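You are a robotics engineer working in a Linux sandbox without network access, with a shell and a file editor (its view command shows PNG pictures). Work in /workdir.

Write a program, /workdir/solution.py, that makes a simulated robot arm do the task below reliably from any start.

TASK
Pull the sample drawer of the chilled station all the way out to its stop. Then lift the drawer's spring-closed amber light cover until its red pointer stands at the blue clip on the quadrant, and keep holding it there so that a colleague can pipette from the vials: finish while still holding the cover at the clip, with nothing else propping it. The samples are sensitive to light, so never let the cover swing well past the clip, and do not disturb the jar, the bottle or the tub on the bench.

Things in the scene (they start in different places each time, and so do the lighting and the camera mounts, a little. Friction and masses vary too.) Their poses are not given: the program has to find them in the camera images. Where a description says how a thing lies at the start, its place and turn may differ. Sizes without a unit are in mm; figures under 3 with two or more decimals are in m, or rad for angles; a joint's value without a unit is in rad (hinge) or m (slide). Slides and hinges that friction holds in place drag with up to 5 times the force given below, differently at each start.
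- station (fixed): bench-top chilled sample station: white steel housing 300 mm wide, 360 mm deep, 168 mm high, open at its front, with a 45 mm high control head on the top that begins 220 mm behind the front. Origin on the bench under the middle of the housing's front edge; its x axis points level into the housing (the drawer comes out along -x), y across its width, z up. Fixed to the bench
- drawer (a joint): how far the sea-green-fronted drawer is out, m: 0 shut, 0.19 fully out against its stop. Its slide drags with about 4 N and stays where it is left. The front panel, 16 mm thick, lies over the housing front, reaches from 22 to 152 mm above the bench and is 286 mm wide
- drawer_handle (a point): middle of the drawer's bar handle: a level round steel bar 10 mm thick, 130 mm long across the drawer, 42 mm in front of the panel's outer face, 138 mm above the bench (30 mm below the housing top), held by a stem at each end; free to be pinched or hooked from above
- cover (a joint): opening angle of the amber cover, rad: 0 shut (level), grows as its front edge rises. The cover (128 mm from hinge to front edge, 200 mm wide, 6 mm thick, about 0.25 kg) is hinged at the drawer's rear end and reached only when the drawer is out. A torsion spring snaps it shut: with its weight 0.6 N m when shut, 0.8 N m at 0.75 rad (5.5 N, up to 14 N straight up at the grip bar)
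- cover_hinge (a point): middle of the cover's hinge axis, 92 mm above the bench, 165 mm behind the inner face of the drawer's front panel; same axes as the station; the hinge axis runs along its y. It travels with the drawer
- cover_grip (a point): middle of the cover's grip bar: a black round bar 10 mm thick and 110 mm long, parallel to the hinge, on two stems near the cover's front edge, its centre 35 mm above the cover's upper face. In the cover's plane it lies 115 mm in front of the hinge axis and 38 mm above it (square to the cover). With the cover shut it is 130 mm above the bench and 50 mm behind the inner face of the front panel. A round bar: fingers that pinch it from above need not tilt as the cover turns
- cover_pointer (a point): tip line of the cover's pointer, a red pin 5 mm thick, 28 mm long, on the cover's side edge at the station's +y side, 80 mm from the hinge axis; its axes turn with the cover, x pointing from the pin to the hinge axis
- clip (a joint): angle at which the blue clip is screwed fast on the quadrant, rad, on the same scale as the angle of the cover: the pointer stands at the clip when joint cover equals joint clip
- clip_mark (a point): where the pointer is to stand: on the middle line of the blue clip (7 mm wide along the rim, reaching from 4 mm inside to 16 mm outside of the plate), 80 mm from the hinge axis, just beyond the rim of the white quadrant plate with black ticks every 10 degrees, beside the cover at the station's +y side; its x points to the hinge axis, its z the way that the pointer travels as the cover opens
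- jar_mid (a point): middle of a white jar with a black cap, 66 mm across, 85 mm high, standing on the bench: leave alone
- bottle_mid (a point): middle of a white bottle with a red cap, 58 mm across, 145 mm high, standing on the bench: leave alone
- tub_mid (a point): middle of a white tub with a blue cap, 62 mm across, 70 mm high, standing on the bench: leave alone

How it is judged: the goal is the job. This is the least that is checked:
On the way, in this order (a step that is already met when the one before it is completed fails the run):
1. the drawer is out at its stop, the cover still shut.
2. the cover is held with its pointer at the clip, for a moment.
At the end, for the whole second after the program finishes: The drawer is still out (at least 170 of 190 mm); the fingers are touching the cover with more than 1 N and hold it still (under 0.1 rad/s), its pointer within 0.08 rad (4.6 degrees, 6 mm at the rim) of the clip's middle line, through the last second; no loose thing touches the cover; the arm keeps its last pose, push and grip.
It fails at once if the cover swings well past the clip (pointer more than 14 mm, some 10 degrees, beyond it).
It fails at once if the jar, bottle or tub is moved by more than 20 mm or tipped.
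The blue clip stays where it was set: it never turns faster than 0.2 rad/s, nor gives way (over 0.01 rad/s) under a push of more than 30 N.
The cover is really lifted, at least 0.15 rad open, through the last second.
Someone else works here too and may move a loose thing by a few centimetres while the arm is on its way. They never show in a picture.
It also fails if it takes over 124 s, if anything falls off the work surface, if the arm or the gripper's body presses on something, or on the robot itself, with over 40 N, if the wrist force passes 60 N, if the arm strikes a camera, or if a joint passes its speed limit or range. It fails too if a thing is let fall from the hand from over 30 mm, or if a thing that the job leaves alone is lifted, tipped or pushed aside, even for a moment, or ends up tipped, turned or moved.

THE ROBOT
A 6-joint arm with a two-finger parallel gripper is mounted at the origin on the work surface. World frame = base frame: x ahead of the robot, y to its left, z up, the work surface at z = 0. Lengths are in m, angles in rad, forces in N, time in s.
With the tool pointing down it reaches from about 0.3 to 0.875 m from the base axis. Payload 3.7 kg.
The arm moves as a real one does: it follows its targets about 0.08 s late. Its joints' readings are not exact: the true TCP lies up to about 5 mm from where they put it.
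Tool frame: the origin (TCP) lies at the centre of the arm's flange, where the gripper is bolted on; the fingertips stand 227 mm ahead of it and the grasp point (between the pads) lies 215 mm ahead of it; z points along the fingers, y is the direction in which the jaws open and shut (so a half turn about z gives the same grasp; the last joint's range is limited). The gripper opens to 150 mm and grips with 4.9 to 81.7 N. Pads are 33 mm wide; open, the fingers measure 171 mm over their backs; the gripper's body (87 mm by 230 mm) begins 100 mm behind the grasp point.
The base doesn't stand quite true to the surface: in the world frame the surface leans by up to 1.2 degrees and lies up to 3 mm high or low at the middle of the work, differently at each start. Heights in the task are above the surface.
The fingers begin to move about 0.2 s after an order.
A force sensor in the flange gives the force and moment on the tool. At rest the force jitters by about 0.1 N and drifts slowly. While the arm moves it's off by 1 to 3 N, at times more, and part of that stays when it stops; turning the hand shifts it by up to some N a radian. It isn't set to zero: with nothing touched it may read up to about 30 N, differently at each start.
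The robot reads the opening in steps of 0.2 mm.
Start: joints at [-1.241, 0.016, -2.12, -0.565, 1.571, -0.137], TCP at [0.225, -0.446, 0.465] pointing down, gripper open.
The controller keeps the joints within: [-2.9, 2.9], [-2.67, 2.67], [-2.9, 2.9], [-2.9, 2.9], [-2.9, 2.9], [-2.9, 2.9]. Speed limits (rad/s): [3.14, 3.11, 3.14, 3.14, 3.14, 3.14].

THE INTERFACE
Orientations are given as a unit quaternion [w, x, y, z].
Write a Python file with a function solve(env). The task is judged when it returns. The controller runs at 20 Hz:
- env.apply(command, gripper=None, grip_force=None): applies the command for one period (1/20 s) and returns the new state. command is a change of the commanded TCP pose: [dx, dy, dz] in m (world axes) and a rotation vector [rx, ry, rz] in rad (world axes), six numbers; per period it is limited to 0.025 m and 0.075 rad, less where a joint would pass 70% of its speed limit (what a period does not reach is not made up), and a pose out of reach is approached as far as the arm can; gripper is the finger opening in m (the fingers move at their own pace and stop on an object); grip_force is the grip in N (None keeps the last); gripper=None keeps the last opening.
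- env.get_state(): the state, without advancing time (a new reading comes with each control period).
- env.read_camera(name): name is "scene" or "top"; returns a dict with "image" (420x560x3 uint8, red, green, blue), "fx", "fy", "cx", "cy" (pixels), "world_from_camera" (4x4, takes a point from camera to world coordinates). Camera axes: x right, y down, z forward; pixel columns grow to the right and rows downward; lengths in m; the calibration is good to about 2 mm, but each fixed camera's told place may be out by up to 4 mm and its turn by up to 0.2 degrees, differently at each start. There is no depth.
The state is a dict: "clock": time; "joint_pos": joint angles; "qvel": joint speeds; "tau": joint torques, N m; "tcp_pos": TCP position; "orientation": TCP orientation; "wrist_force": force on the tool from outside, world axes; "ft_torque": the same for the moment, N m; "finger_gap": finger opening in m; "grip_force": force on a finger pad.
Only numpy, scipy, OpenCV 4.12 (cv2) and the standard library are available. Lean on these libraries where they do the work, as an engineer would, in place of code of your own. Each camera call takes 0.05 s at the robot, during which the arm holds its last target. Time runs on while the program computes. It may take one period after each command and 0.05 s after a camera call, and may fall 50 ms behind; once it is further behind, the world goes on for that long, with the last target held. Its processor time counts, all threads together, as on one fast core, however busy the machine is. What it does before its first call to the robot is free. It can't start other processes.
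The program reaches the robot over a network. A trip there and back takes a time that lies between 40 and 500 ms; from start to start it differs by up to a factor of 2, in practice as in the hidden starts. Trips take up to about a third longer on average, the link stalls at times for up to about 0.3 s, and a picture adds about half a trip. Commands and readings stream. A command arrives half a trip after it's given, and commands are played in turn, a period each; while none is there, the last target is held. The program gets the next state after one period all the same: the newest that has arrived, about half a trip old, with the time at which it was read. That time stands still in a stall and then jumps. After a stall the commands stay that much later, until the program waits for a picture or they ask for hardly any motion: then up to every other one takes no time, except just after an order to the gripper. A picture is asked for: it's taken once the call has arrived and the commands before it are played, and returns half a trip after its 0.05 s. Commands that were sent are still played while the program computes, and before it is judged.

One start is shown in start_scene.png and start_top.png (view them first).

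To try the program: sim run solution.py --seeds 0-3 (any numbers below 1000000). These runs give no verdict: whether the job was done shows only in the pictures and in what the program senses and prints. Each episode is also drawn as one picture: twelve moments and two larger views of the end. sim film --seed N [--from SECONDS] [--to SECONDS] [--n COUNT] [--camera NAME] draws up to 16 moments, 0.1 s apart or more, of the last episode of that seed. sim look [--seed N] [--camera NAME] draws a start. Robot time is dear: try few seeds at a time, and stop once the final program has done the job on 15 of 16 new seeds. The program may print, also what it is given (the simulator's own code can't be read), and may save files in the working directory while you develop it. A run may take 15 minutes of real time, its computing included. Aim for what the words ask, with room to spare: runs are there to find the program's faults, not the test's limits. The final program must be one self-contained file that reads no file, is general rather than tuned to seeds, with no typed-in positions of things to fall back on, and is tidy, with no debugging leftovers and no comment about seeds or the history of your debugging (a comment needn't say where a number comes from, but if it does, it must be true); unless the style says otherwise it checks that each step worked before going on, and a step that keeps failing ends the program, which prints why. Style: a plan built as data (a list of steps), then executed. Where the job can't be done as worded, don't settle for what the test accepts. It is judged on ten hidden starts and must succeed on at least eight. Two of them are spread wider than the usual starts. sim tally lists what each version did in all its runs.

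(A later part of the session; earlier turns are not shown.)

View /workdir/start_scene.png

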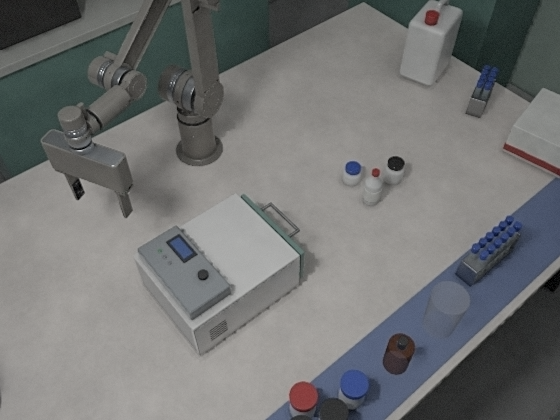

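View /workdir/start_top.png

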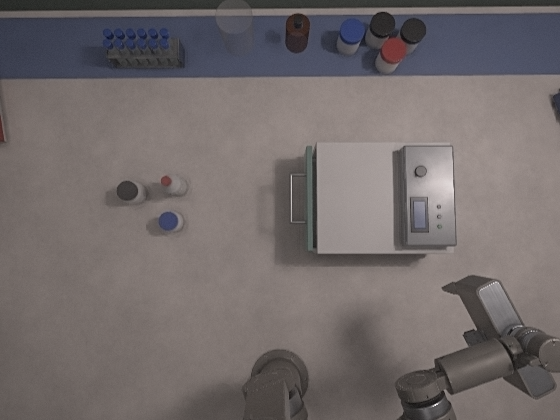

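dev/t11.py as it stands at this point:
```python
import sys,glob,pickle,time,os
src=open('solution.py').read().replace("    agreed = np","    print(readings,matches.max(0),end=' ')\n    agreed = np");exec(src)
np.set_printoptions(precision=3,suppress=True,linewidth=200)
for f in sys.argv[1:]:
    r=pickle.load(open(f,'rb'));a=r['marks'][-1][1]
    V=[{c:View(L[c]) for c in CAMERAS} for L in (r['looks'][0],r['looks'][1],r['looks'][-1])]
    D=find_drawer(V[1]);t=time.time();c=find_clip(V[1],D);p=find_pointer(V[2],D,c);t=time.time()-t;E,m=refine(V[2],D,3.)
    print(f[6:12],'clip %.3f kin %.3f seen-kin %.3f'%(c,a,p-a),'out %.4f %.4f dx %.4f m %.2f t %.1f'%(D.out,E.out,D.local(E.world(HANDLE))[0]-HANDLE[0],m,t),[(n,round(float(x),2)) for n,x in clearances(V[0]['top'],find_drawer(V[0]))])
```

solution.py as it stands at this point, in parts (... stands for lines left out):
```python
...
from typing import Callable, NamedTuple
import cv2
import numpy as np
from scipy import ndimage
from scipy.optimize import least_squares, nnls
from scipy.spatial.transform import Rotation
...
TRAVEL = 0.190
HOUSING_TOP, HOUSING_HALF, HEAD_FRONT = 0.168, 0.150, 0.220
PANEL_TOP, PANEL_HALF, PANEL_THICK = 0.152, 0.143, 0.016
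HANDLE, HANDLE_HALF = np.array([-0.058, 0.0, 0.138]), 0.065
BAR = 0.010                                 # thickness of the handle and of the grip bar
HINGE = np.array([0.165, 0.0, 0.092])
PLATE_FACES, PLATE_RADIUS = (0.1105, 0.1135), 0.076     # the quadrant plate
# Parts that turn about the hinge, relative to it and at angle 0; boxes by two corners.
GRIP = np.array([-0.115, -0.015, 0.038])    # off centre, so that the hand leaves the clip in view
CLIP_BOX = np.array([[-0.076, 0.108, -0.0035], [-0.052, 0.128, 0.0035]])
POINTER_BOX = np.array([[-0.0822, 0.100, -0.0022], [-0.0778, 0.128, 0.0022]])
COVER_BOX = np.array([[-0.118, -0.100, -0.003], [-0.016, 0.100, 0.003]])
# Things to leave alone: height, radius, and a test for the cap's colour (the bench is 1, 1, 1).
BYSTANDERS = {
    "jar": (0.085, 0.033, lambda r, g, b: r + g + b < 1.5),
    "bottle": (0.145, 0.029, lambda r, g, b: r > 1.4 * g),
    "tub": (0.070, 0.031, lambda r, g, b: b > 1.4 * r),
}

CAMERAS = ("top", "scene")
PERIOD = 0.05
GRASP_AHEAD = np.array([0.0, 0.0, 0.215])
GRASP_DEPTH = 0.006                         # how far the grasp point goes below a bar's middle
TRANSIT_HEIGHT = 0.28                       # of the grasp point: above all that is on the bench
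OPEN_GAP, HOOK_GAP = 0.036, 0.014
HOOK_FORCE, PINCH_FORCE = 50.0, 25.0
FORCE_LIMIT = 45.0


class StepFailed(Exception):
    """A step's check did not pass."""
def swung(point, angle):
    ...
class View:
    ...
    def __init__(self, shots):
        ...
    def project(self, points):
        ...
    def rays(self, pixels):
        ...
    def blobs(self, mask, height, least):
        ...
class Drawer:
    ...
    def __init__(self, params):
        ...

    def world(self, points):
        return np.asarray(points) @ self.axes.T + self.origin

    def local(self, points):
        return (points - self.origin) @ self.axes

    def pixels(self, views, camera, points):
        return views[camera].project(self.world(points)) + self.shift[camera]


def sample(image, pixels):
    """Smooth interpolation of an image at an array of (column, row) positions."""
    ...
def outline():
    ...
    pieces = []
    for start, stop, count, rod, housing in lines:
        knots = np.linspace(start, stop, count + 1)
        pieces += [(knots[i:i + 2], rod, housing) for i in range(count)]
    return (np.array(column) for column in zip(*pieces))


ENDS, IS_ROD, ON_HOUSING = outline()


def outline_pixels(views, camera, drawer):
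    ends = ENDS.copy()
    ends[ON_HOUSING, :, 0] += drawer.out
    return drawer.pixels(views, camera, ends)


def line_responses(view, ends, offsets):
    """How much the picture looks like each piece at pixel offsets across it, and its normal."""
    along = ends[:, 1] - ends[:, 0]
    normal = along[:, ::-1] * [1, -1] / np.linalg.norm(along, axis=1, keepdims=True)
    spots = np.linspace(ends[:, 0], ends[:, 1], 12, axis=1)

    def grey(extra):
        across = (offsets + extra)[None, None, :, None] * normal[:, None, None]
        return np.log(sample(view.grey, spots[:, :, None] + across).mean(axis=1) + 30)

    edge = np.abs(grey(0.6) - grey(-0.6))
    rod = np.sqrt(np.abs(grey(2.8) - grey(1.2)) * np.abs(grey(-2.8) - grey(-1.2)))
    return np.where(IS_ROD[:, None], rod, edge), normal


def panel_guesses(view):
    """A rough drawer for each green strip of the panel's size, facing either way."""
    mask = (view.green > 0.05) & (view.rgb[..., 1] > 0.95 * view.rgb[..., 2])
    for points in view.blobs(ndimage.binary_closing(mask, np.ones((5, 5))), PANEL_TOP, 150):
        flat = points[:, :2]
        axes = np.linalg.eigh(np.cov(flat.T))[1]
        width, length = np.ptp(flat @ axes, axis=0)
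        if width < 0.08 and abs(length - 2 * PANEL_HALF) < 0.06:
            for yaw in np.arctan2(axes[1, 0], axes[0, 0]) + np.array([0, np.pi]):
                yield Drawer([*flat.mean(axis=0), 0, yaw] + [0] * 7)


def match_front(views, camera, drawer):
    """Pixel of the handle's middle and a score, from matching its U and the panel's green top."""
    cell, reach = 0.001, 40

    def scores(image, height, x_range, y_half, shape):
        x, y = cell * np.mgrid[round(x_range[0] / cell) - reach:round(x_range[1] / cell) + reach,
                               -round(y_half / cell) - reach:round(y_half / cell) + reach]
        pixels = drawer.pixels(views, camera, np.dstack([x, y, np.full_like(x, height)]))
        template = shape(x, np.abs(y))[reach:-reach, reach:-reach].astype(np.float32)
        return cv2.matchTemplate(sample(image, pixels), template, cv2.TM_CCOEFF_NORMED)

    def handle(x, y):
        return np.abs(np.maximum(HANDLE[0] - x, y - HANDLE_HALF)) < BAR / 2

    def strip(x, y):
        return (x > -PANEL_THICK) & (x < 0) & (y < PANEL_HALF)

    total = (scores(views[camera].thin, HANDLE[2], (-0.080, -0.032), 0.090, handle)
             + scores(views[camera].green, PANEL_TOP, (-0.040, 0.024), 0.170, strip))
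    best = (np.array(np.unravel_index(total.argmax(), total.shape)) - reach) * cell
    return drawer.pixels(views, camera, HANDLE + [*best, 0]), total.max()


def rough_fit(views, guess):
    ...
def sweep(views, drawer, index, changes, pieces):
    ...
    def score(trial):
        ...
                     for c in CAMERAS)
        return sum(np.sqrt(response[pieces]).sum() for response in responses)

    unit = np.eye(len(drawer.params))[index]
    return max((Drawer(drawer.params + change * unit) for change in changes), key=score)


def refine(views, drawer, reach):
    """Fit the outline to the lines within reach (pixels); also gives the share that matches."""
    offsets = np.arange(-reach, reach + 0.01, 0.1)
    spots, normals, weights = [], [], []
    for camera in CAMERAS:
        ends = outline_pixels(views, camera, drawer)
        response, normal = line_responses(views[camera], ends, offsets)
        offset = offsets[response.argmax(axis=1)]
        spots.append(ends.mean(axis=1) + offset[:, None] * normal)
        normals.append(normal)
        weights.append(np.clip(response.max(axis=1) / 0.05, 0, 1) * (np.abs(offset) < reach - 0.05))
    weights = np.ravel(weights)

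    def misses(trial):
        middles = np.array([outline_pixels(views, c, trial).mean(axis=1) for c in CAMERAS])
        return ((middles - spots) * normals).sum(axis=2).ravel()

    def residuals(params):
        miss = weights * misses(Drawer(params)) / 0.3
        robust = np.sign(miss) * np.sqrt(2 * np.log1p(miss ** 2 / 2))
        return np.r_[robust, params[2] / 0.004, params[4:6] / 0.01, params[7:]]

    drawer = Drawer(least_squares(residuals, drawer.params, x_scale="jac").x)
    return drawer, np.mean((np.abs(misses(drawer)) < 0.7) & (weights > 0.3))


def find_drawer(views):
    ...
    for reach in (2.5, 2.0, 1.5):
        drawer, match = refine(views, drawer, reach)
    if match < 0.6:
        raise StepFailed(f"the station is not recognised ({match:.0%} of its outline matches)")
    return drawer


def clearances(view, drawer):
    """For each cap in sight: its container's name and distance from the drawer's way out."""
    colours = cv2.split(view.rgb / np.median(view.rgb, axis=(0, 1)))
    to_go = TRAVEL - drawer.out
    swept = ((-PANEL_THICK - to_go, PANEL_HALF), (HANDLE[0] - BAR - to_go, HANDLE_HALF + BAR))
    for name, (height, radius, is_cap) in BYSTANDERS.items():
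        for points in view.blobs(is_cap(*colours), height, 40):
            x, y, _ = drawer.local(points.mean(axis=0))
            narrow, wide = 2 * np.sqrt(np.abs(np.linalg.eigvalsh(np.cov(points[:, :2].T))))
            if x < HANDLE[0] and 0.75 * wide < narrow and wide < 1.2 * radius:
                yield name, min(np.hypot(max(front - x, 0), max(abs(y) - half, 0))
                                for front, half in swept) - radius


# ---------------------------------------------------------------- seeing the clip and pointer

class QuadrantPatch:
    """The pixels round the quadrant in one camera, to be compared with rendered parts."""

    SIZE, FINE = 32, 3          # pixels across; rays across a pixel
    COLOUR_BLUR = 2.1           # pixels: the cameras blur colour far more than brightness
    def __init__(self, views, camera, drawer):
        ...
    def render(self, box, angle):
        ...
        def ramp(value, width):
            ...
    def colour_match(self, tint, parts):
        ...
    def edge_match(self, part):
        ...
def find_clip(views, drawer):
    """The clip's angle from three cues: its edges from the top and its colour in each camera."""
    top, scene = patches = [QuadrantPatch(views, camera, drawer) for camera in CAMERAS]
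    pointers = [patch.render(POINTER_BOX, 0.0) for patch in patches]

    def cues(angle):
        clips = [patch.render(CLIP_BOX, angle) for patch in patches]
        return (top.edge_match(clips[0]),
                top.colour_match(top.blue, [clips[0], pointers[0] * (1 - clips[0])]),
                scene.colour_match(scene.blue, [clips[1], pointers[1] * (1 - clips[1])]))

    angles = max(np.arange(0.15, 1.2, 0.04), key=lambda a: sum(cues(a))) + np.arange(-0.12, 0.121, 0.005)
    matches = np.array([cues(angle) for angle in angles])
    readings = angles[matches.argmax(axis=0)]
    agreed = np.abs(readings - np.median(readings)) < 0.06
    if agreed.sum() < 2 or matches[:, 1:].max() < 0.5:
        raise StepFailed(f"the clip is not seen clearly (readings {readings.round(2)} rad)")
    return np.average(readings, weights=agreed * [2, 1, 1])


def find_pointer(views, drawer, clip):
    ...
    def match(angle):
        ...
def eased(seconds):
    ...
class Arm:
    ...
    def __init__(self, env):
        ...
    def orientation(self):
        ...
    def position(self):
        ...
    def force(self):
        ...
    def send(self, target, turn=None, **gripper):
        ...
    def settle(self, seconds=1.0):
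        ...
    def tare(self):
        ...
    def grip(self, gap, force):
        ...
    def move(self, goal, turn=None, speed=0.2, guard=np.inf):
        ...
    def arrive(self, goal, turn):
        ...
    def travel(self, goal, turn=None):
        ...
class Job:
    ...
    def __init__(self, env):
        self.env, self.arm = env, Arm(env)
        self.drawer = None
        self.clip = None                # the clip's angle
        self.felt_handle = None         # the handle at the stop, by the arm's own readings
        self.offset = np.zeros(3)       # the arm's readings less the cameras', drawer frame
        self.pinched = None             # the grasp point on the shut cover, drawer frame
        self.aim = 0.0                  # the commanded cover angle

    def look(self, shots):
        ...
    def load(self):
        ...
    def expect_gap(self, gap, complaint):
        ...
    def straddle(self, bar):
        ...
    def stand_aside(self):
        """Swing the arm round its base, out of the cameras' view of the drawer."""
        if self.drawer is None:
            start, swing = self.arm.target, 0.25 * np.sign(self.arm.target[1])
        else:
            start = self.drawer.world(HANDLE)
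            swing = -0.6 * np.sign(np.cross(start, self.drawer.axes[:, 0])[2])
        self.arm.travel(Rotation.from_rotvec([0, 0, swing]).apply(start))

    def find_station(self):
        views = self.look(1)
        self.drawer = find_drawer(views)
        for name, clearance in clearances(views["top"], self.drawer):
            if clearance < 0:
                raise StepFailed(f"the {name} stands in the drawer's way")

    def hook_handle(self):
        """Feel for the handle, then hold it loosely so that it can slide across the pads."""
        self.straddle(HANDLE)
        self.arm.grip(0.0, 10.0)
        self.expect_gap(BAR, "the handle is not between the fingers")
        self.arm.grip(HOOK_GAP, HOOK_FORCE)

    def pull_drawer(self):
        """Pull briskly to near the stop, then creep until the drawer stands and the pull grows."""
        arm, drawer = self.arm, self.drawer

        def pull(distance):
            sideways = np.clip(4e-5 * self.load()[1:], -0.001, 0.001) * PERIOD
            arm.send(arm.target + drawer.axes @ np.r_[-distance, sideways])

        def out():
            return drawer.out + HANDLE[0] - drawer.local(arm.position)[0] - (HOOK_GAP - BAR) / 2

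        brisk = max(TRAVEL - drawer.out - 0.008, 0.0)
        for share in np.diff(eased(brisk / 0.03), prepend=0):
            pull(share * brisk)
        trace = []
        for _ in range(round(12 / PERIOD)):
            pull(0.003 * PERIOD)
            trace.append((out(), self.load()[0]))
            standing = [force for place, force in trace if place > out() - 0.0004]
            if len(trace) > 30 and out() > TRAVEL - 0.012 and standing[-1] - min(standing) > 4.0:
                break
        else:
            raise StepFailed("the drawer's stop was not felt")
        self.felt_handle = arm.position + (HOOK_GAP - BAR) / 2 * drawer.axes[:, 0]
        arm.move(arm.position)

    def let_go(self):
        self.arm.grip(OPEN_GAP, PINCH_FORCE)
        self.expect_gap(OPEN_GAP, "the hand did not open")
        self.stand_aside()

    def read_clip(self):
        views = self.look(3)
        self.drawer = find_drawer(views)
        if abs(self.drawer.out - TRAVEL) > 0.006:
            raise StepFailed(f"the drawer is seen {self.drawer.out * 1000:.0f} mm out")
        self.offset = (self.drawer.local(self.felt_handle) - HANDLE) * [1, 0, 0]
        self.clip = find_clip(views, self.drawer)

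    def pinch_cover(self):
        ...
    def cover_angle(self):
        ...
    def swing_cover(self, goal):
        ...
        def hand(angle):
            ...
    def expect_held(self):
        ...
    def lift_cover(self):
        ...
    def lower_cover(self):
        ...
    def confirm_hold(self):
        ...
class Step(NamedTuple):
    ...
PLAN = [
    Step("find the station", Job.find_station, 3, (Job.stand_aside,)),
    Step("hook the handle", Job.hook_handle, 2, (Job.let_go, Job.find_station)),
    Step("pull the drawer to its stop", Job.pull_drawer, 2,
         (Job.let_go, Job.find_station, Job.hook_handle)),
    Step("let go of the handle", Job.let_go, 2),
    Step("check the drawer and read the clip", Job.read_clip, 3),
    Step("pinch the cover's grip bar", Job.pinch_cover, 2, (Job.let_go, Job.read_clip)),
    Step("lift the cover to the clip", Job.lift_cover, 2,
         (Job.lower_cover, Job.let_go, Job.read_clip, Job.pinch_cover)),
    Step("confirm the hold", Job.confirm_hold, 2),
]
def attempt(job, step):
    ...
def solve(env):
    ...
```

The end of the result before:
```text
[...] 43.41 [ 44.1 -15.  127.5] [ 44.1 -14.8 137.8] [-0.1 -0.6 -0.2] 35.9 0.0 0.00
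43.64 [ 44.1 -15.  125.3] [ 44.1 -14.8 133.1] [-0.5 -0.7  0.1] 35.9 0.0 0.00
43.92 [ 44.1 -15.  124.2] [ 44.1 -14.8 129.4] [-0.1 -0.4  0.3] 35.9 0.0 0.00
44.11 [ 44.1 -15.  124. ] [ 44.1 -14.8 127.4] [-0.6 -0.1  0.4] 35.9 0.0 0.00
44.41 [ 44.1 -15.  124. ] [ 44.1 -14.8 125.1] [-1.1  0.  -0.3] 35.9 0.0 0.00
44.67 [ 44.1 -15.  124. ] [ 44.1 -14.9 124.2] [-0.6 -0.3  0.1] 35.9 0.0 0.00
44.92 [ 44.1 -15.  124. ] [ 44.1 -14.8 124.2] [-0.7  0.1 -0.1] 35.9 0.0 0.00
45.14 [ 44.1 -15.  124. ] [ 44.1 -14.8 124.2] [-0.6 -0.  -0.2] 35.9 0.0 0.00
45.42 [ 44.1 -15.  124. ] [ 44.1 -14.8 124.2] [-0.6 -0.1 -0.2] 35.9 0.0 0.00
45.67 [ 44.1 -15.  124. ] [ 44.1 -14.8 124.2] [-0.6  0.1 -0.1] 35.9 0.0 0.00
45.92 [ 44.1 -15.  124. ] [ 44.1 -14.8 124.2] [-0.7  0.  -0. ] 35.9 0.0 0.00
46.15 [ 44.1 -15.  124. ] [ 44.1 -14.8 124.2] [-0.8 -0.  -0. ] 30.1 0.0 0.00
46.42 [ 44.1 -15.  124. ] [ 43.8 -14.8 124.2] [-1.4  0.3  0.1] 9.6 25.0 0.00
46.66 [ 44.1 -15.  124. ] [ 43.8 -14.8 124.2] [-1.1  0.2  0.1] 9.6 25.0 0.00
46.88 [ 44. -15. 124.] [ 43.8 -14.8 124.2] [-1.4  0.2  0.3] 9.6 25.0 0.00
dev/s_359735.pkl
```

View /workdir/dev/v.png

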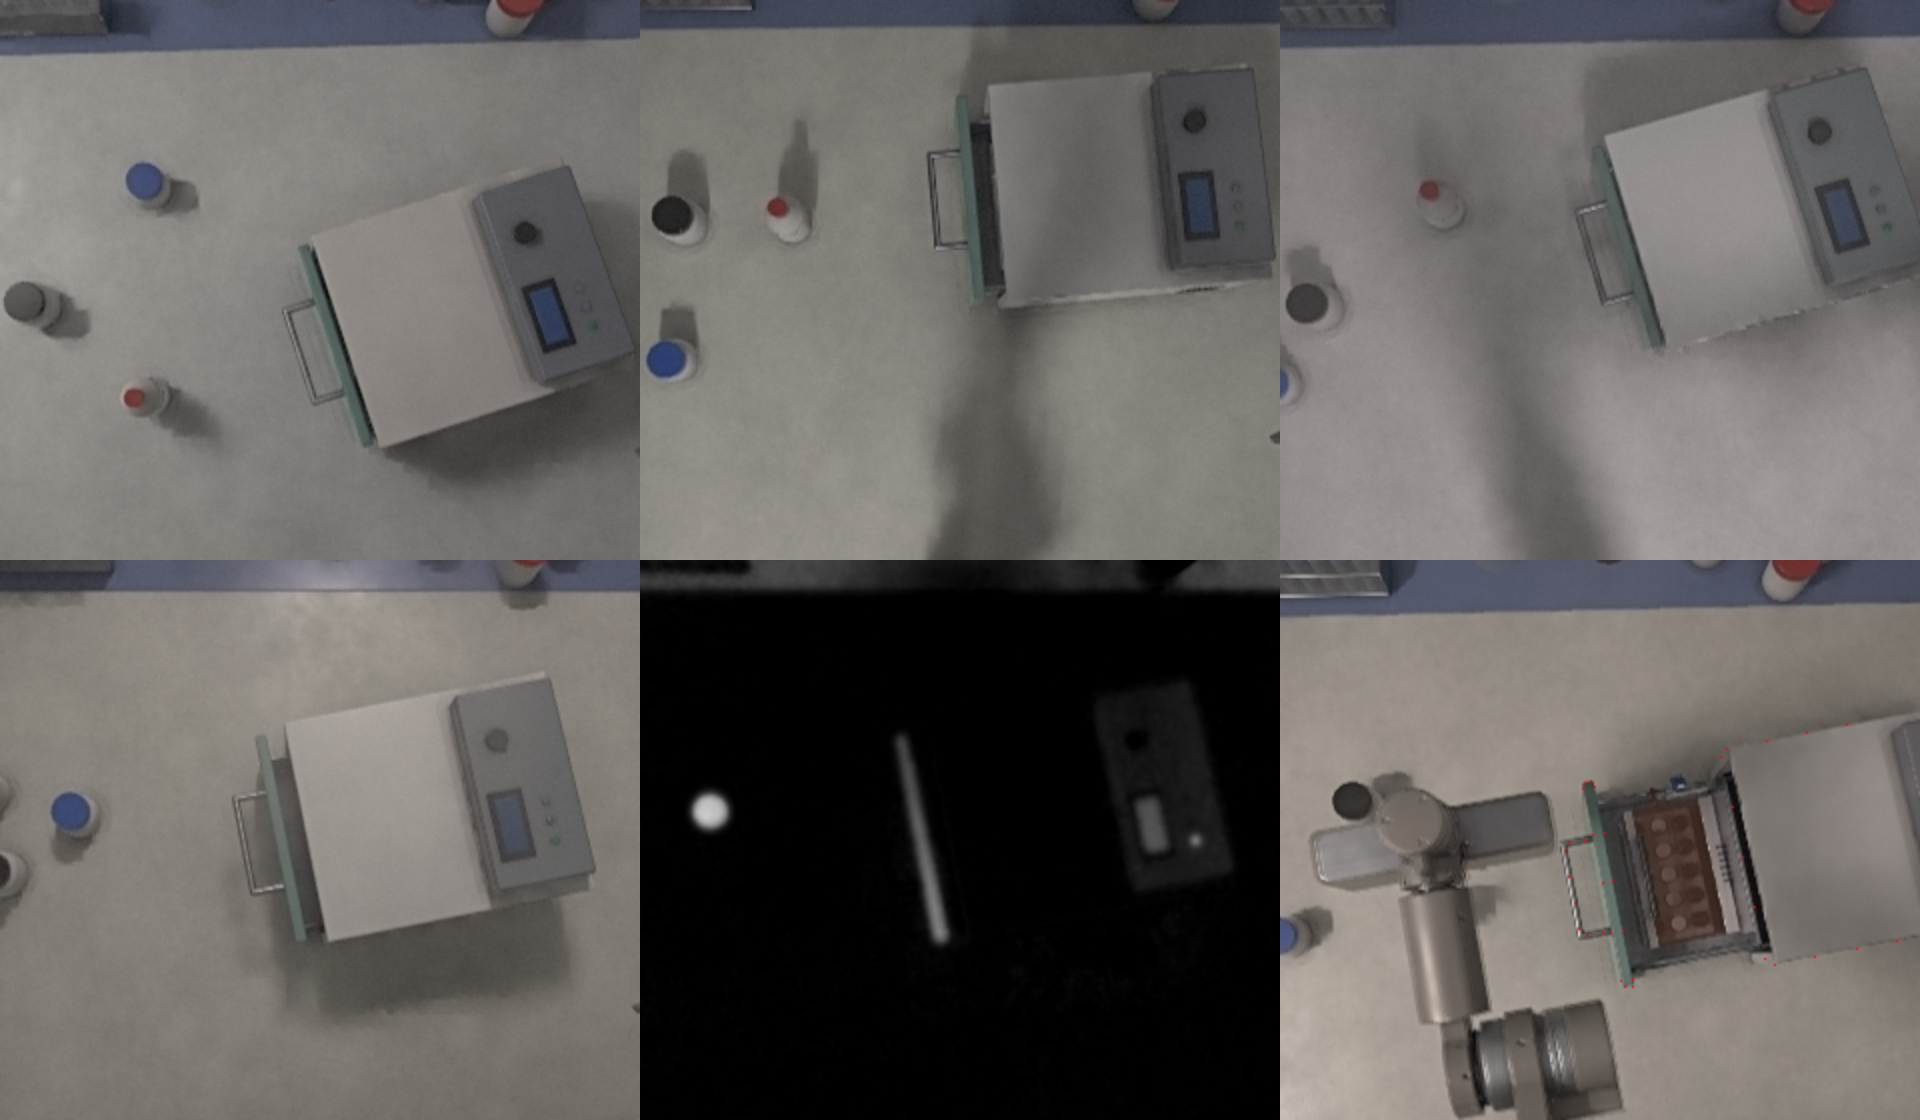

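```bash
cd /workdir; cat > dev/t13.py <<'E'
import pickle,sys;exec(open('solution.py').read())
np.set_printoptions(precision=4,suppress=True,linewidth=200)
rows=[]
for n in sys.argv[1:]:
    r=pickle.load(open(f'dev/r_{n}.pkl','rb'));q=[]
    V=[{c:View(L[c]) for c in CAMERAS} for L in r['looks']];v=V[1];D=find_drawer(v)
    print(find_drawer(V[0]).params);print(D.params);print(refine(V[-1],D,3.)[0].params)
    for c in CAMERAS:
        o=(D.pixels(v,c,[.09,0,.15])-75).astype(int);S=6
        im=cv2.resize((v[c].rgb[o[1]:o[1]+150,o[0]:o[0]+150,::-1]*1.3).clip(0,255).astype(np.uint8),None,fx=S,fy=S,interpolation=cv2.INTER_CUBIC)
        for a in ((outline_pixels(v,c,D)-o+.5)*S-.5).round().astype(int).reshape(-1,2): cv2.circle(im,tuple(a),2,(0,0,255),-1)
        q.append(im)
    rows.append(np.hstack(q))
cv2.imwrite('dev/v.png',np.vstack(rows))
E
python3 dev/t13.py 405681 362926
```

View /workdir/dev/v.png

```text
[ 0.5063 -0.0828 -0.0051 -1.3993  0.0005  0.0034  0.0256  0.2173  0.6096  0.5925  0.933 ]
[ 0.4783  0.0771 -0.0049 -1.3992  0.0002  0.0001  0.1873  0.2614  0.5844  0.6056  0.8099]
[ 0.4798  0.0796 -0.005  -1.4031 -0.0091  0.0037  0.1899  0.567   0.7542  0.8607  1.1329]
[ 0.4215 -0.144  -0.0037 -1.8563  0.0067  0.014   0.0036 -0.3189 -0.2598 -0.6643  0.1928]
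[ 0.4723  0.0323 -0.0032 -1.855   0.0062  0.0079  0.1874 -0.2471 -0.1842 -0.2338 -0.3701]
[ 0.4718  0.0342 -0.0038 -1.8551  0.0012  0.0061  0.1894 -0.0842 -0.4986 -0.5576  0.0903]
```

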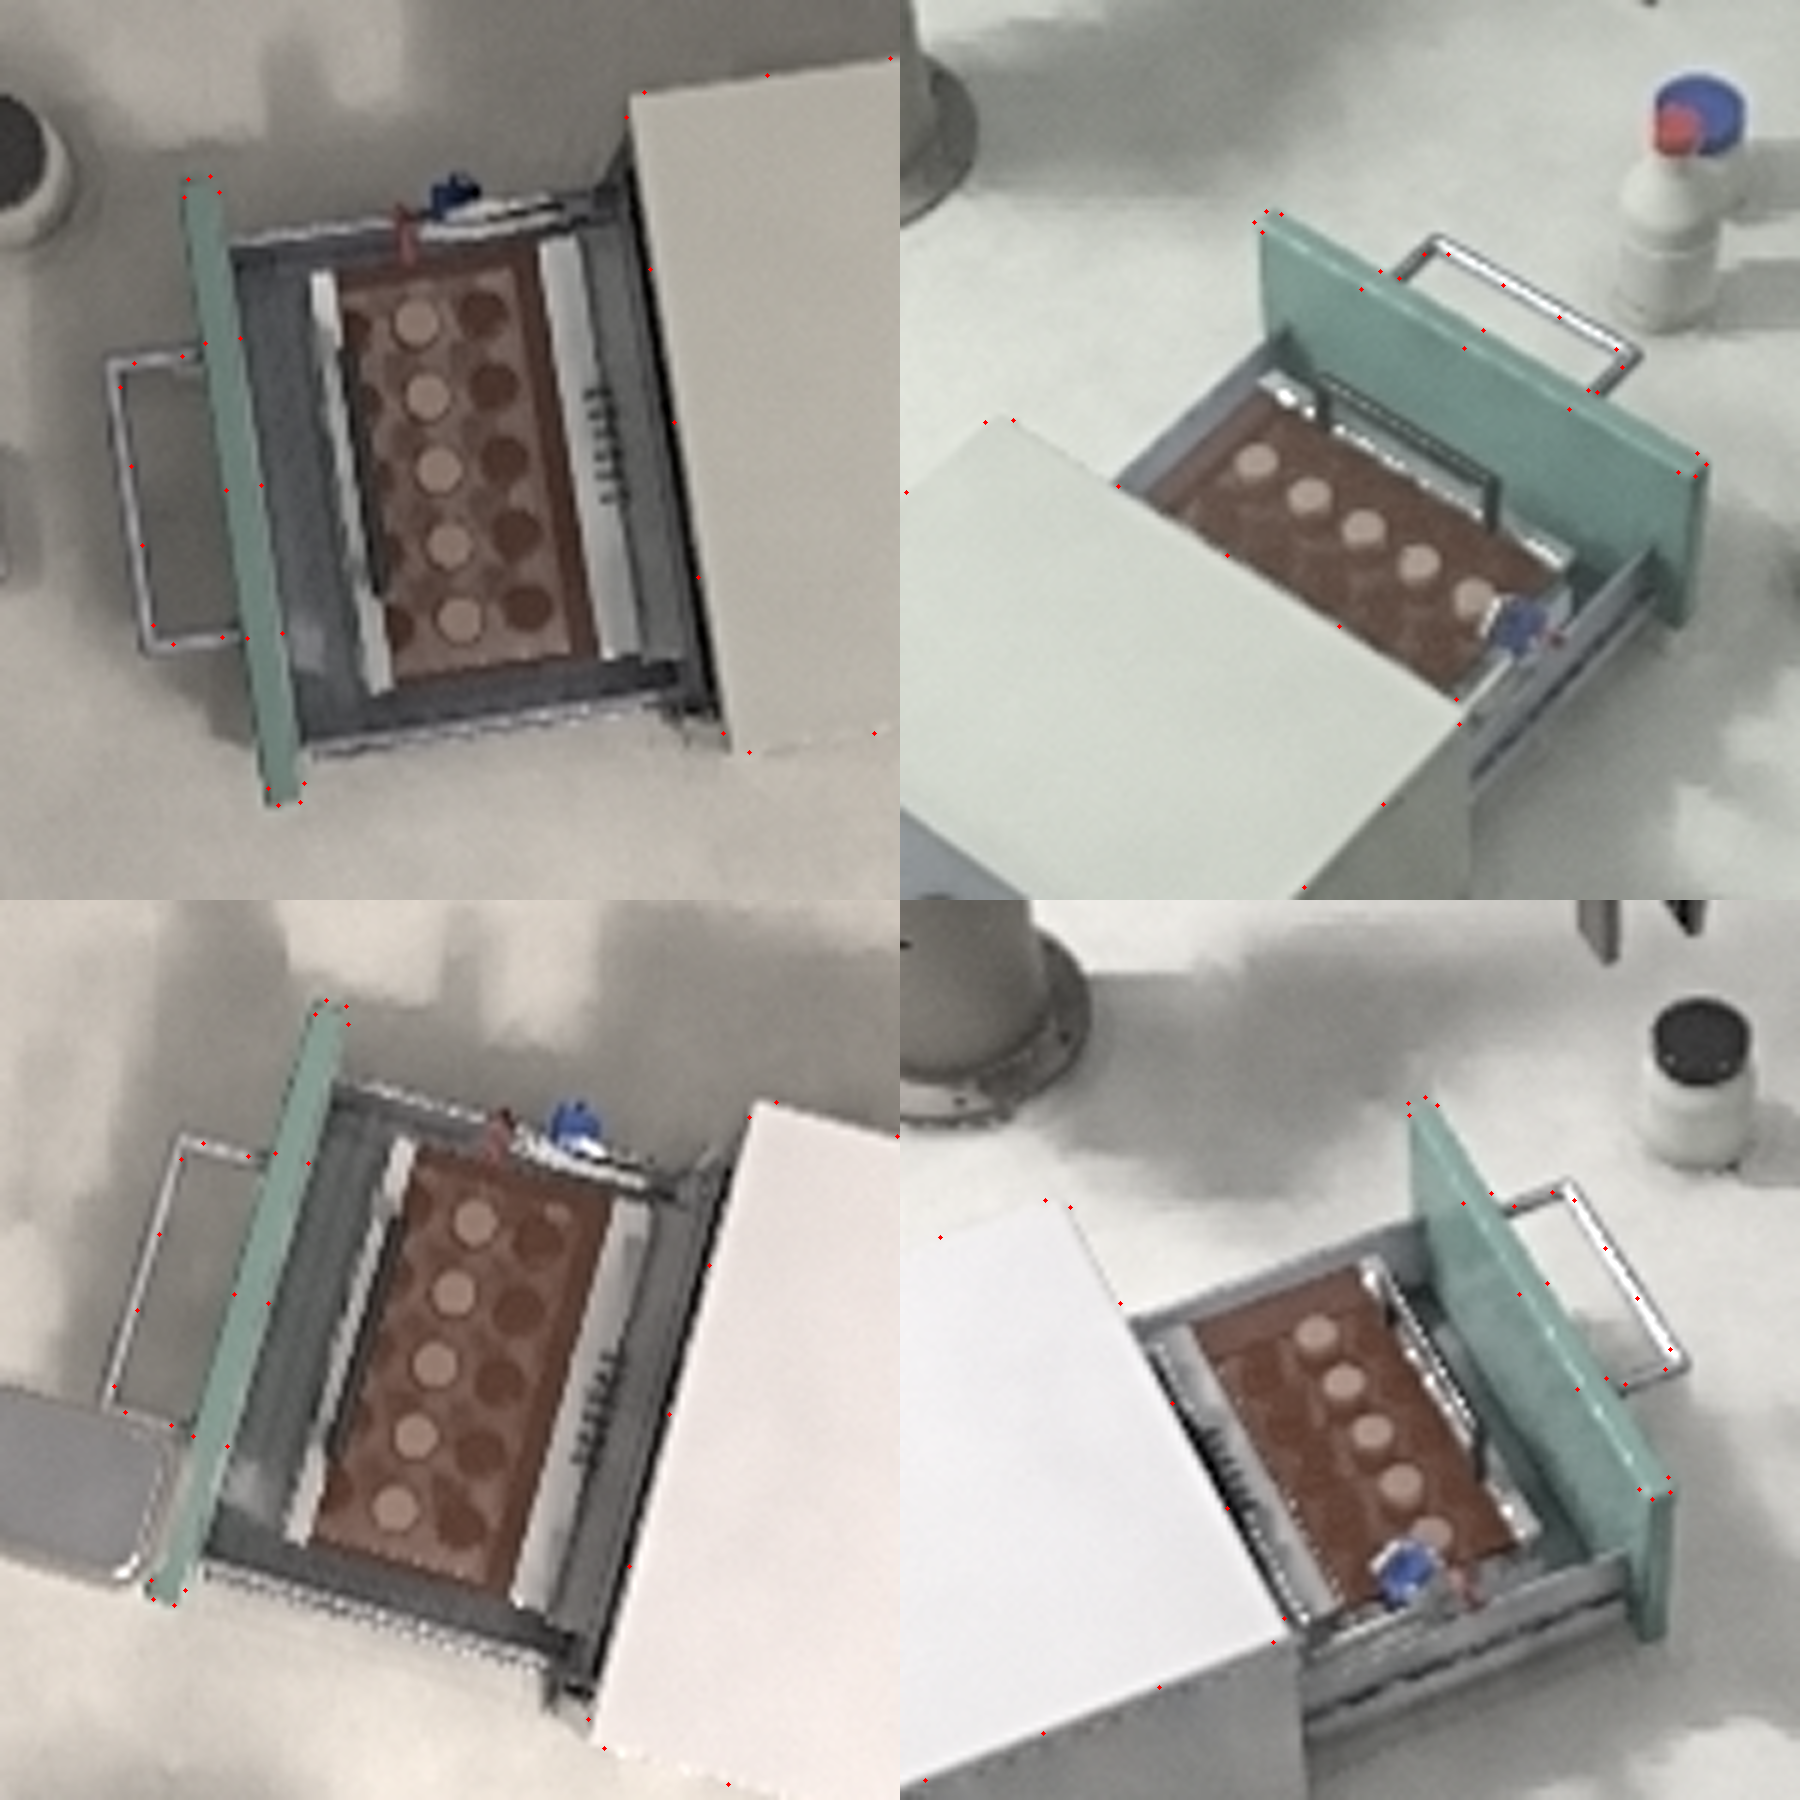

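```bash
cd /workdir; cp solution.py dev/old2.py; python3 - <<'E'
s=open('solution.py').read()
def rep(a,b):
    global s
    assert s.count(a)==1,a
    s=s.replace(a,b)
def between(a,b,new):
    global s
    i=s.index(a);j=s.index(b,i) if b else len(s)
    s=s[:i]+new+s[j:]
between('        return np.log(sample(view.grey','def panel_guesses','''        return sample(view.grey, spots[:, :, None] + across).mean(axis=1)

    step = grey(0.6) - grey(-0.6)
    edge = np.where(IS_LIP[:, None], step.clip(0), np.abs(step))
    rod = np.sqrt(np.abs(grey(2.8) - grey(1.2)) * np.abs(grey(-2.8) - grey(-1.2)))
    brightness = grey(0.0).mean(axis=1, keepdims=True) + 30
    return np.where(IS_ROD[:, None], rod, edge) / brightness, normal


''')
rep("along[:, ::-1] * [1, -1]","along[:, ::-1] * [-1, 1]")
rep('''ENDS, IS_ROD, ON_HOUSING = outline()
''','''ENDS, IS_ROD, ON_HOUSING = outline()
IS_LIP = ON_HOUSING & (ENDS[:, 0, 0] == 0)  # the housing's front edge: brighter behind than before
''')
between('    mask = (view.green > 0.05)','def match_front','''    for threshold in (0.03, 0.06):
        mask = (view.green > threshold) & (view.rgb[..., 1] > 0.95 * view.rgb[..., 2])
        for points in view.blobs(ndimage.binary_closing(mask, np.ones((5, 5))), PANEL_TOP, 150):
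            flat = points[:, :2]
            axes = np.linalg.eigh(np.cov(flat.T))[1]
            width, length = np.ptp(flat @ axes, axis=0)
            if width < 0.08 and abs(length - 2 * PANEL_HALF) < 0.06:
                for yaw in np.arctan2(axes[1, 0], axes[0, 0]) + np.array([0, np.pi]):
                    yield Drawer([*flat.mean(axis=0), 0, yaw] + [0] * 7)


''')
rep('''def refine(views, drawer, reach):
    """Fit the outline to the lines within reach (pixels); also gives the share that matches."""
''','''def refine(views, drawer, reach, at_stop=False):
    """Fit the outline to the lines within reach (pixels); also gives the share that matches.

    The housing's sharp edges count most: light from one side shifts the drawer's round ones.
    """
    spread = np.tile(np.where(ON_HOUSING, 0.25, 0.7), len(CAMERAS))
''')
rep("misses(Drawer(params)) / 0.3","misses(Drawer(params)) / spread")
rep('''        return np.r_[robust, params[2] / 0.004, params[4:6] / 0.01, params[7:]]
''','''        off_stop = at_stop * (params[6] - TRAVEL) / 0.0001
        return np.r_[robust, off_stop, params[2] / 0.004, params[4:6] / 0.01, params[7:]]
''')
rep("np.abs(misses(drawer)) < 0.7","np.abs(misses(drawer)) < 1.0")
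# containers
between("# Things to leave alone","CAMERAS =",'''# Things to leave alone: height, radius, and a test for the cap's colour (the bench is 1, 1, 1).
BYSTANDERS = {
    "jar": (0.085, 0.033, lambda r, g, b: r + g + b < 1.3),
    "bottle": (0.145, 0.029, lambda r, g, b: r > 1.25 * g),
    "tub": (0.070, 0.031, lambda r, g, b: b > 1.25 * r),
}
BOTTLE_CAP_RADIUS = 0.012                   # only the bottle's cap reaches up to the handle

''')
between('def clearances','# ---------------------------------------------------------------- seeing the clip','''def find_bystanders(view, drawer):
    """Name and (x, y) of each container seen ahead of the drawer, in its frame when fully out."""
    colours = cv2.split(view.rgb / np.median(view.rgb, axis=(0, 1)))
    for name, (height, radius, is_cap) in BYSTANDERS.items():
        for points in view.blobs(is_cap(*colours), height, 40):
            x, y, _ = drawer.local(points.mean(axis=0))
            narrow, wide = 2 * np.sqrt(np.abs(np.linalg.eigvalsh(np.cov(points[:, :2].T))))
            if x < HANDLE[0] and 0.75 * wide < narrow and wide < 1.2 * radius:
                yield name, x + TRAVEL - drawer.out, y


def clearance(name, x, y):
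    """How near the panel or the handle comes to a container as the drawer is pulled out."""
    def distance(front, half_width):
        return np.hypot(max(front - x, 0), max(abs(y) - half_width, 0))

    to_panel = distance(-PANEL_THICK, PANEL_HALF) - BYSTANDERS[name][1]
    to_handle = distance(HANDLE[0], HANDLE_HALF) - BAR / 2 - BOTTLE_CAP_RADIUS
    return min(to_panel, to_handle) if name == "bottle" else to_panel


''')
between('        for name, clearance in clearances','    def hook_handle','''        self.hook = HANDLE
        for name, x, y in find_bystanders(views["top"], self.drawer):
            if clearance(name, x, y) < 0:
                raise StepFailed(f"the {name} stands in the drawer's way")
            if name == "bottle" and clearance(name, x, y) < 0.07:
                self.hook = HANDLE - [0, np.copysign(0.028, y), 0]

''')
rep("self.straddle(HANDLE)","self.straddle(self.hook)")
rep('''        self.clip = None   ''','''        self.hook = None                # where to take the handle: well away from the bottle
        self.clip = None   ''')
rep("OPEN_GAP, HOOK_GAP = 0.036, 0.014","OPEN_GAP, RELEASE_GAP, HOOK_GAP = 0.036, 0.020, 0.014")
rep('''        self.arm.grip(OPEN_GAP, PINCH_FORCE)
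        self.expect_gap(OPEN_GAP,''','''        self.arm.grip(RELEASE_GAP, PINCH_FORCE)
        self.expect_gap(RELEASE_GAP,''')
rep("        arm.move(arm.position)\n","        arm.move(self.felt_handle)\n")
rep("swing = -0.6 *","swing = -0.75 *")
rep('''        self.offset = (self.drawer.local''','''        for reach in (2.0, 1.5):
            self.drawer = refine(views, self.drawer.at_stop(), reach, at_stop=True)[0]
        self.offset = (self.drawer.local''')
rep('''    def pixels(self''','''    def at_stop(self):
        """The same station with its drawer fully out."""
        origin = self.world([self.out - TRAVEL, 0, 0])
        return Drawer(np.r_[origin, self.params[3:6], TRAVEL, self.params[7:]])

    def pixels(self''')
open('solution.py','w').write(s)
E
cat > dev/t11.py <<'E'
import sys,glob,pickle,time,os
src=open('solution.py').read().replace("    agreed = np","    print(readings,end=' ');RR.append(readings-readings.mean())\n    agreed = np");exec(src);RR=[]
np.set_printoptions(precision=3,suppress=True,linewidth=200,floatmode='fixed')
for f in sys.argv[1:]:
    r=pickle.load(open(f,'rb'));a=r['marks'][-1][1] or 0
    V=[{c:View(L[c]) for c in CAMERAS} for L in (r['looks'][0],r['looks'][1],r['looks'][-1])]
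    D0=D=find_drawer(V[1])
    for k in(2,1.5):D,m0=refine(V[1],D.at_stop(),k,True)
    c=find_clip(V[1],D);p=find_pointer(V[2],D,c);E,m=refine(V[2],D,3.)
    P=QuadrantPatch(V[1],'top',D);k=P.render(CLIP_BOX,c);b=[P.render(COVER_BOX,0),k,-k]
    dx=max(np.arange(-4,4,.1),key=lambda x:P.colour_match(P.red,[P.render(POINTER_BOX+[x*1e-3,0,0],0)]+b))
    print(f[6:12],'clip %.3f (run %.3f) kin %.3f seen-kin %+.3f'%(c,r['clip'] or 0,a,p-a),'out %.4f %.4f m %.2f pin dx %+.1f'%(D0.out,E.out,m0,dx),'first fit',D.local(find_drawer(V[0]).at_stop().origin)*1e3)
print(np.mean(RR,0),np.std(RR,0))
E
OMP_NUM_THREADS=1 python3 dev/t11.py dev/r_*.pkl; OMP_NUM_THREADS=1 python3 - <<'E'
import pickle,glob;exec(open('solution.py').read())
for f in sorted(glob.glob('dev/s_*')):
    L=pickle.load(open(f,'rb'));v={c:View(L[c]) for c in CAMERAS}
    D=find_drawer(v);print(f[6:12],' '.join('%6.3f'%x for x in D.params[:7]),refine(v,D,1.5)[1],[(b[0],round(float(clearance(*b)),3)) for b in find_bystanders(v['top'],D)])
E
```

```text
[0.740 0.725 0.740] 351388 clip 0.736 (run 0.700) kin 0.699 seen-kin +0.041 out 0.1901 0.1889 m 0.98 pin dx +1.5 first fit [ 1.816  0.626 -1.423]
[0.735 0.745 0.760] 362926 clip 0.744 (run 0.709) kin 0.705 seen-kin +0.015 out 0.1889 0.1904 m 0.80 pin dx +0.2 first fit [-0.253  1.402  0.814]
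[0.585 0.560 0.600] 363464 clip 0.583 (run 0.522) kin 0.521 seen-kin +0.019 out 0.1907 0.1911 m 0.98 pin dx -0.7 first fit [0.041 0.106 0.622]
[0.695 0.640 0.710] 371062 clip 0.685 (run 0.665) kin 0.664 seen-kin +0.006 out 0.1909 0.1910 m 0.86 pin dx -0.3 first fit [-0.113  0.083 -1.804]
[0.580 0.570 0.595] 375267 clip 0.581 (run 0.542) kin 0.536 seen-kin +0.004 out 0.1897 0.1904 m 0.92 pin dx -0.1 first fit [ 0.694 -0.566  0.012]
[0.570 0.550 0.570] 381601 clip 0.565 (run 0.397) kin 0.394 seen-kin +0.006 out 0.1900 0.1913 m 0.88 pin dx +0.3 first fit [-0.929 -0.868 -6.006]
[0.770 0.760 0.755] 391153 clip 0.764 (run 0.000) kin 0.000 seen-kin +0.000 out 0.1883 0.1881 m 0.92 pin dx +1.4 first fit [-1.802 -0.606  0.378]
[0.550 0.505 0.585] 405681 clip 0.548 (run 0.492) kin 0.487 seen-kin -0.007 out 0.1881 0.1881 m 0.82 pin dx -1.3 first fit [-0.222  0.642  4.173]
[0.520 0.495 0.470] 418999 clip 0.501 (run 0.486) kin 0.484 seen-kin +0.036 out 0.1894 0.1897 m 0.98 pin dx +1.9 first fit [ 0.878  0.012 -0.003]
[0.640 0.635 0.615] 420949 clip 0.633 (run 0.602) kin 0.603 seen-kin -0.003 out 0.1909 0.1908 m 0.86 pin dx +0.4 first fit [ 1.291 -1.142 -3.687]
[ 0.006 -0.014  0.008] [0.009 0.016 0.018]
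350175  0.564 -0.192  0.002 -1.591 -0.000  0.023  0.020 0.94 [('jar', 0.18), ('bottle', 0.26), ('tub', 0.188)]
358147  0.554 -0.096 -0.005 -1.493 -0.002  0.007  0.028 0.92 [('bottle', 0.111), ('tub', 0.203)]
358595  0.562 -0.172 -0.003 -1.675  0.009  0.011  0.028 0.94 [('jar', 0.299), ('jar', 0.151), ('bottle', 0.248), ('tub', 0.37)]
359735  0.509  0.026 -0.004 -1.375 -0.008 -0.001  0.026 0.98 [('jar', 0.206), ('bottle', 0.204), ('tub', 0.084)]
361586  0.477 -0.201 -0.003 -1.513 -0.002  0.010  0.023 0.92 [('bottle', 0.195), ('tub', 0.293)]
364047  0.526 -0.090 -0.008 -1.687  0.017  0.013  0.019 0.96 [('jar', 0.287), ('bottle', 0.15), ('tub', 0.178)]
371957  0.472 -0.203 -0.014 -1.567  0.015  0.012  0.016 0.9 [('bottle', 0.16), ('tub', 0.219)]
375871  0.538 -0.177 -0.002 -1.453  0.007 -0.001  0.004 0.88 [('bottle', 0.343), ('tub', 0.292)]
376298  0.479 -0.141 -0.007 -1.449  0.000  0.002  0.008 0.92 [('jar', 0.099), ('bottle', 0.12), ('tub', 0.229)]
378796  0.471 -0.139 -0.005 -1.678  0.002  0.002  0.020 0.92 [('bottle', 0.318)]
378843  0.545 -0.196 -0.002 -1.804 -0.001  0.011  0.020 0.98 [('jar', 0.408), ('bottle', 0.35), ('tub', 0.246)]
379328  0.540 -0.016 -0.005 -1.499  0.009  0.004  0.020 0.96 [('bottle', 0.135), ('tub', 0.236)]
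379827  0.445 -0.045 -0.007 -1.289  0.003  0.009  0.003 0.82 [('jar', 0.307), ('bottle', 0.025), ('tub', 0.142)]
380828  0.435 -0.236 -0.002 -1.480  0.004 -0.005  0.013 0.82 [('bottle', 0.278), ('tub', 0.26)]
381928  0.466 -0.056 -0.001 -1.385 -0.001  0.005  0.014 0.86 [('jar', 0.103), ('bottle', 0.215), ('tub', 0.131)]
381968  0.520 -0.184 -0.000 -1.558 -0.007  0.017  0.012 0.84 [('jar', 0.191), ('bottle', 0.372), ('tub', 0.366)]
383347  0.523  0.026 -0.008 -1.478  0.009 -0.001  0.015 0.9 [('bottle', 0.206), ('tub', 0.146)]
383557  0.511 -0.082 -0.001 -1.849 -0.001  0.005  0.003 0.86 [('bottle', 0.248), ('tub', 0.147)]
384123  0.617 -0.042 -0.004 -1.501 -0.001  0.002  0.028 0.92 [('jar', 0.222), ('bottle', 0.034), ('tub', 0.251)]
384861  0.502 -0.001 -0.008 -1.458 -0.000  0.002  0.019 0.96 [('bottle', 0.075), ('tub', 0.207)]
391780  0.462 -0.151 -0.003 -1.367 -0.002  0.008  0.018 1.0 [('jar', 0.193), ('bottle', 0.337), ('tub', 0.235)]
392638  0.492 -0.275 -0.004 -1.651  0.001 -0.014  0.000 0.82 [('bottle', 0.316), ('tub', 0.455)]
395404  0.576 -0.064 -0.005 -1.305  0.009  0.007  0.003 0.8 [('bottle', 0.015), ('tub', 0.317)]
398877  0.451 -0.070 -0.006 -1.713 -0.004 -0.001  0.003 0.92 [('bottle', 0.121), ('tub', 0.119)]
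401539  0.528 -0.132  0.000 -1.835 -0.003 -0.007  0.020 0.92 [('bottle', 0.159), ('tub', 0.213)]
402943  0.598 -0.066 -0.008 -1.810 -0.003  0.004  0.030 0.96 [('bottle', 0.191), ('tub', 0.242)]
407434  0.533 -0.169 -0.006 -1.447  0.005 -0.000  0.024 0.96 [('jar', 0.29), ('bottle', 0.292), ('tub', 0.2)]
409925  0.421 -0.137 -0.000 -1.628 -0.001 -0.012  0.021 0.88 [('jar', 0.274), ('bottle', 0.252), ('tub', 0.267)]
414823  0.478 -0.172 -0.003 -1.720 -0.004 -0.007  0.018 0.9 [('jar', 0.165), ('bottle', 0.374), ('tub', 0.275)]
419265  0.529 -0.071 -0.003 -1.821 -0.005 -0.009  0.019 0.98 [('bottle', 0.128), ('tub', 0.164)]
```

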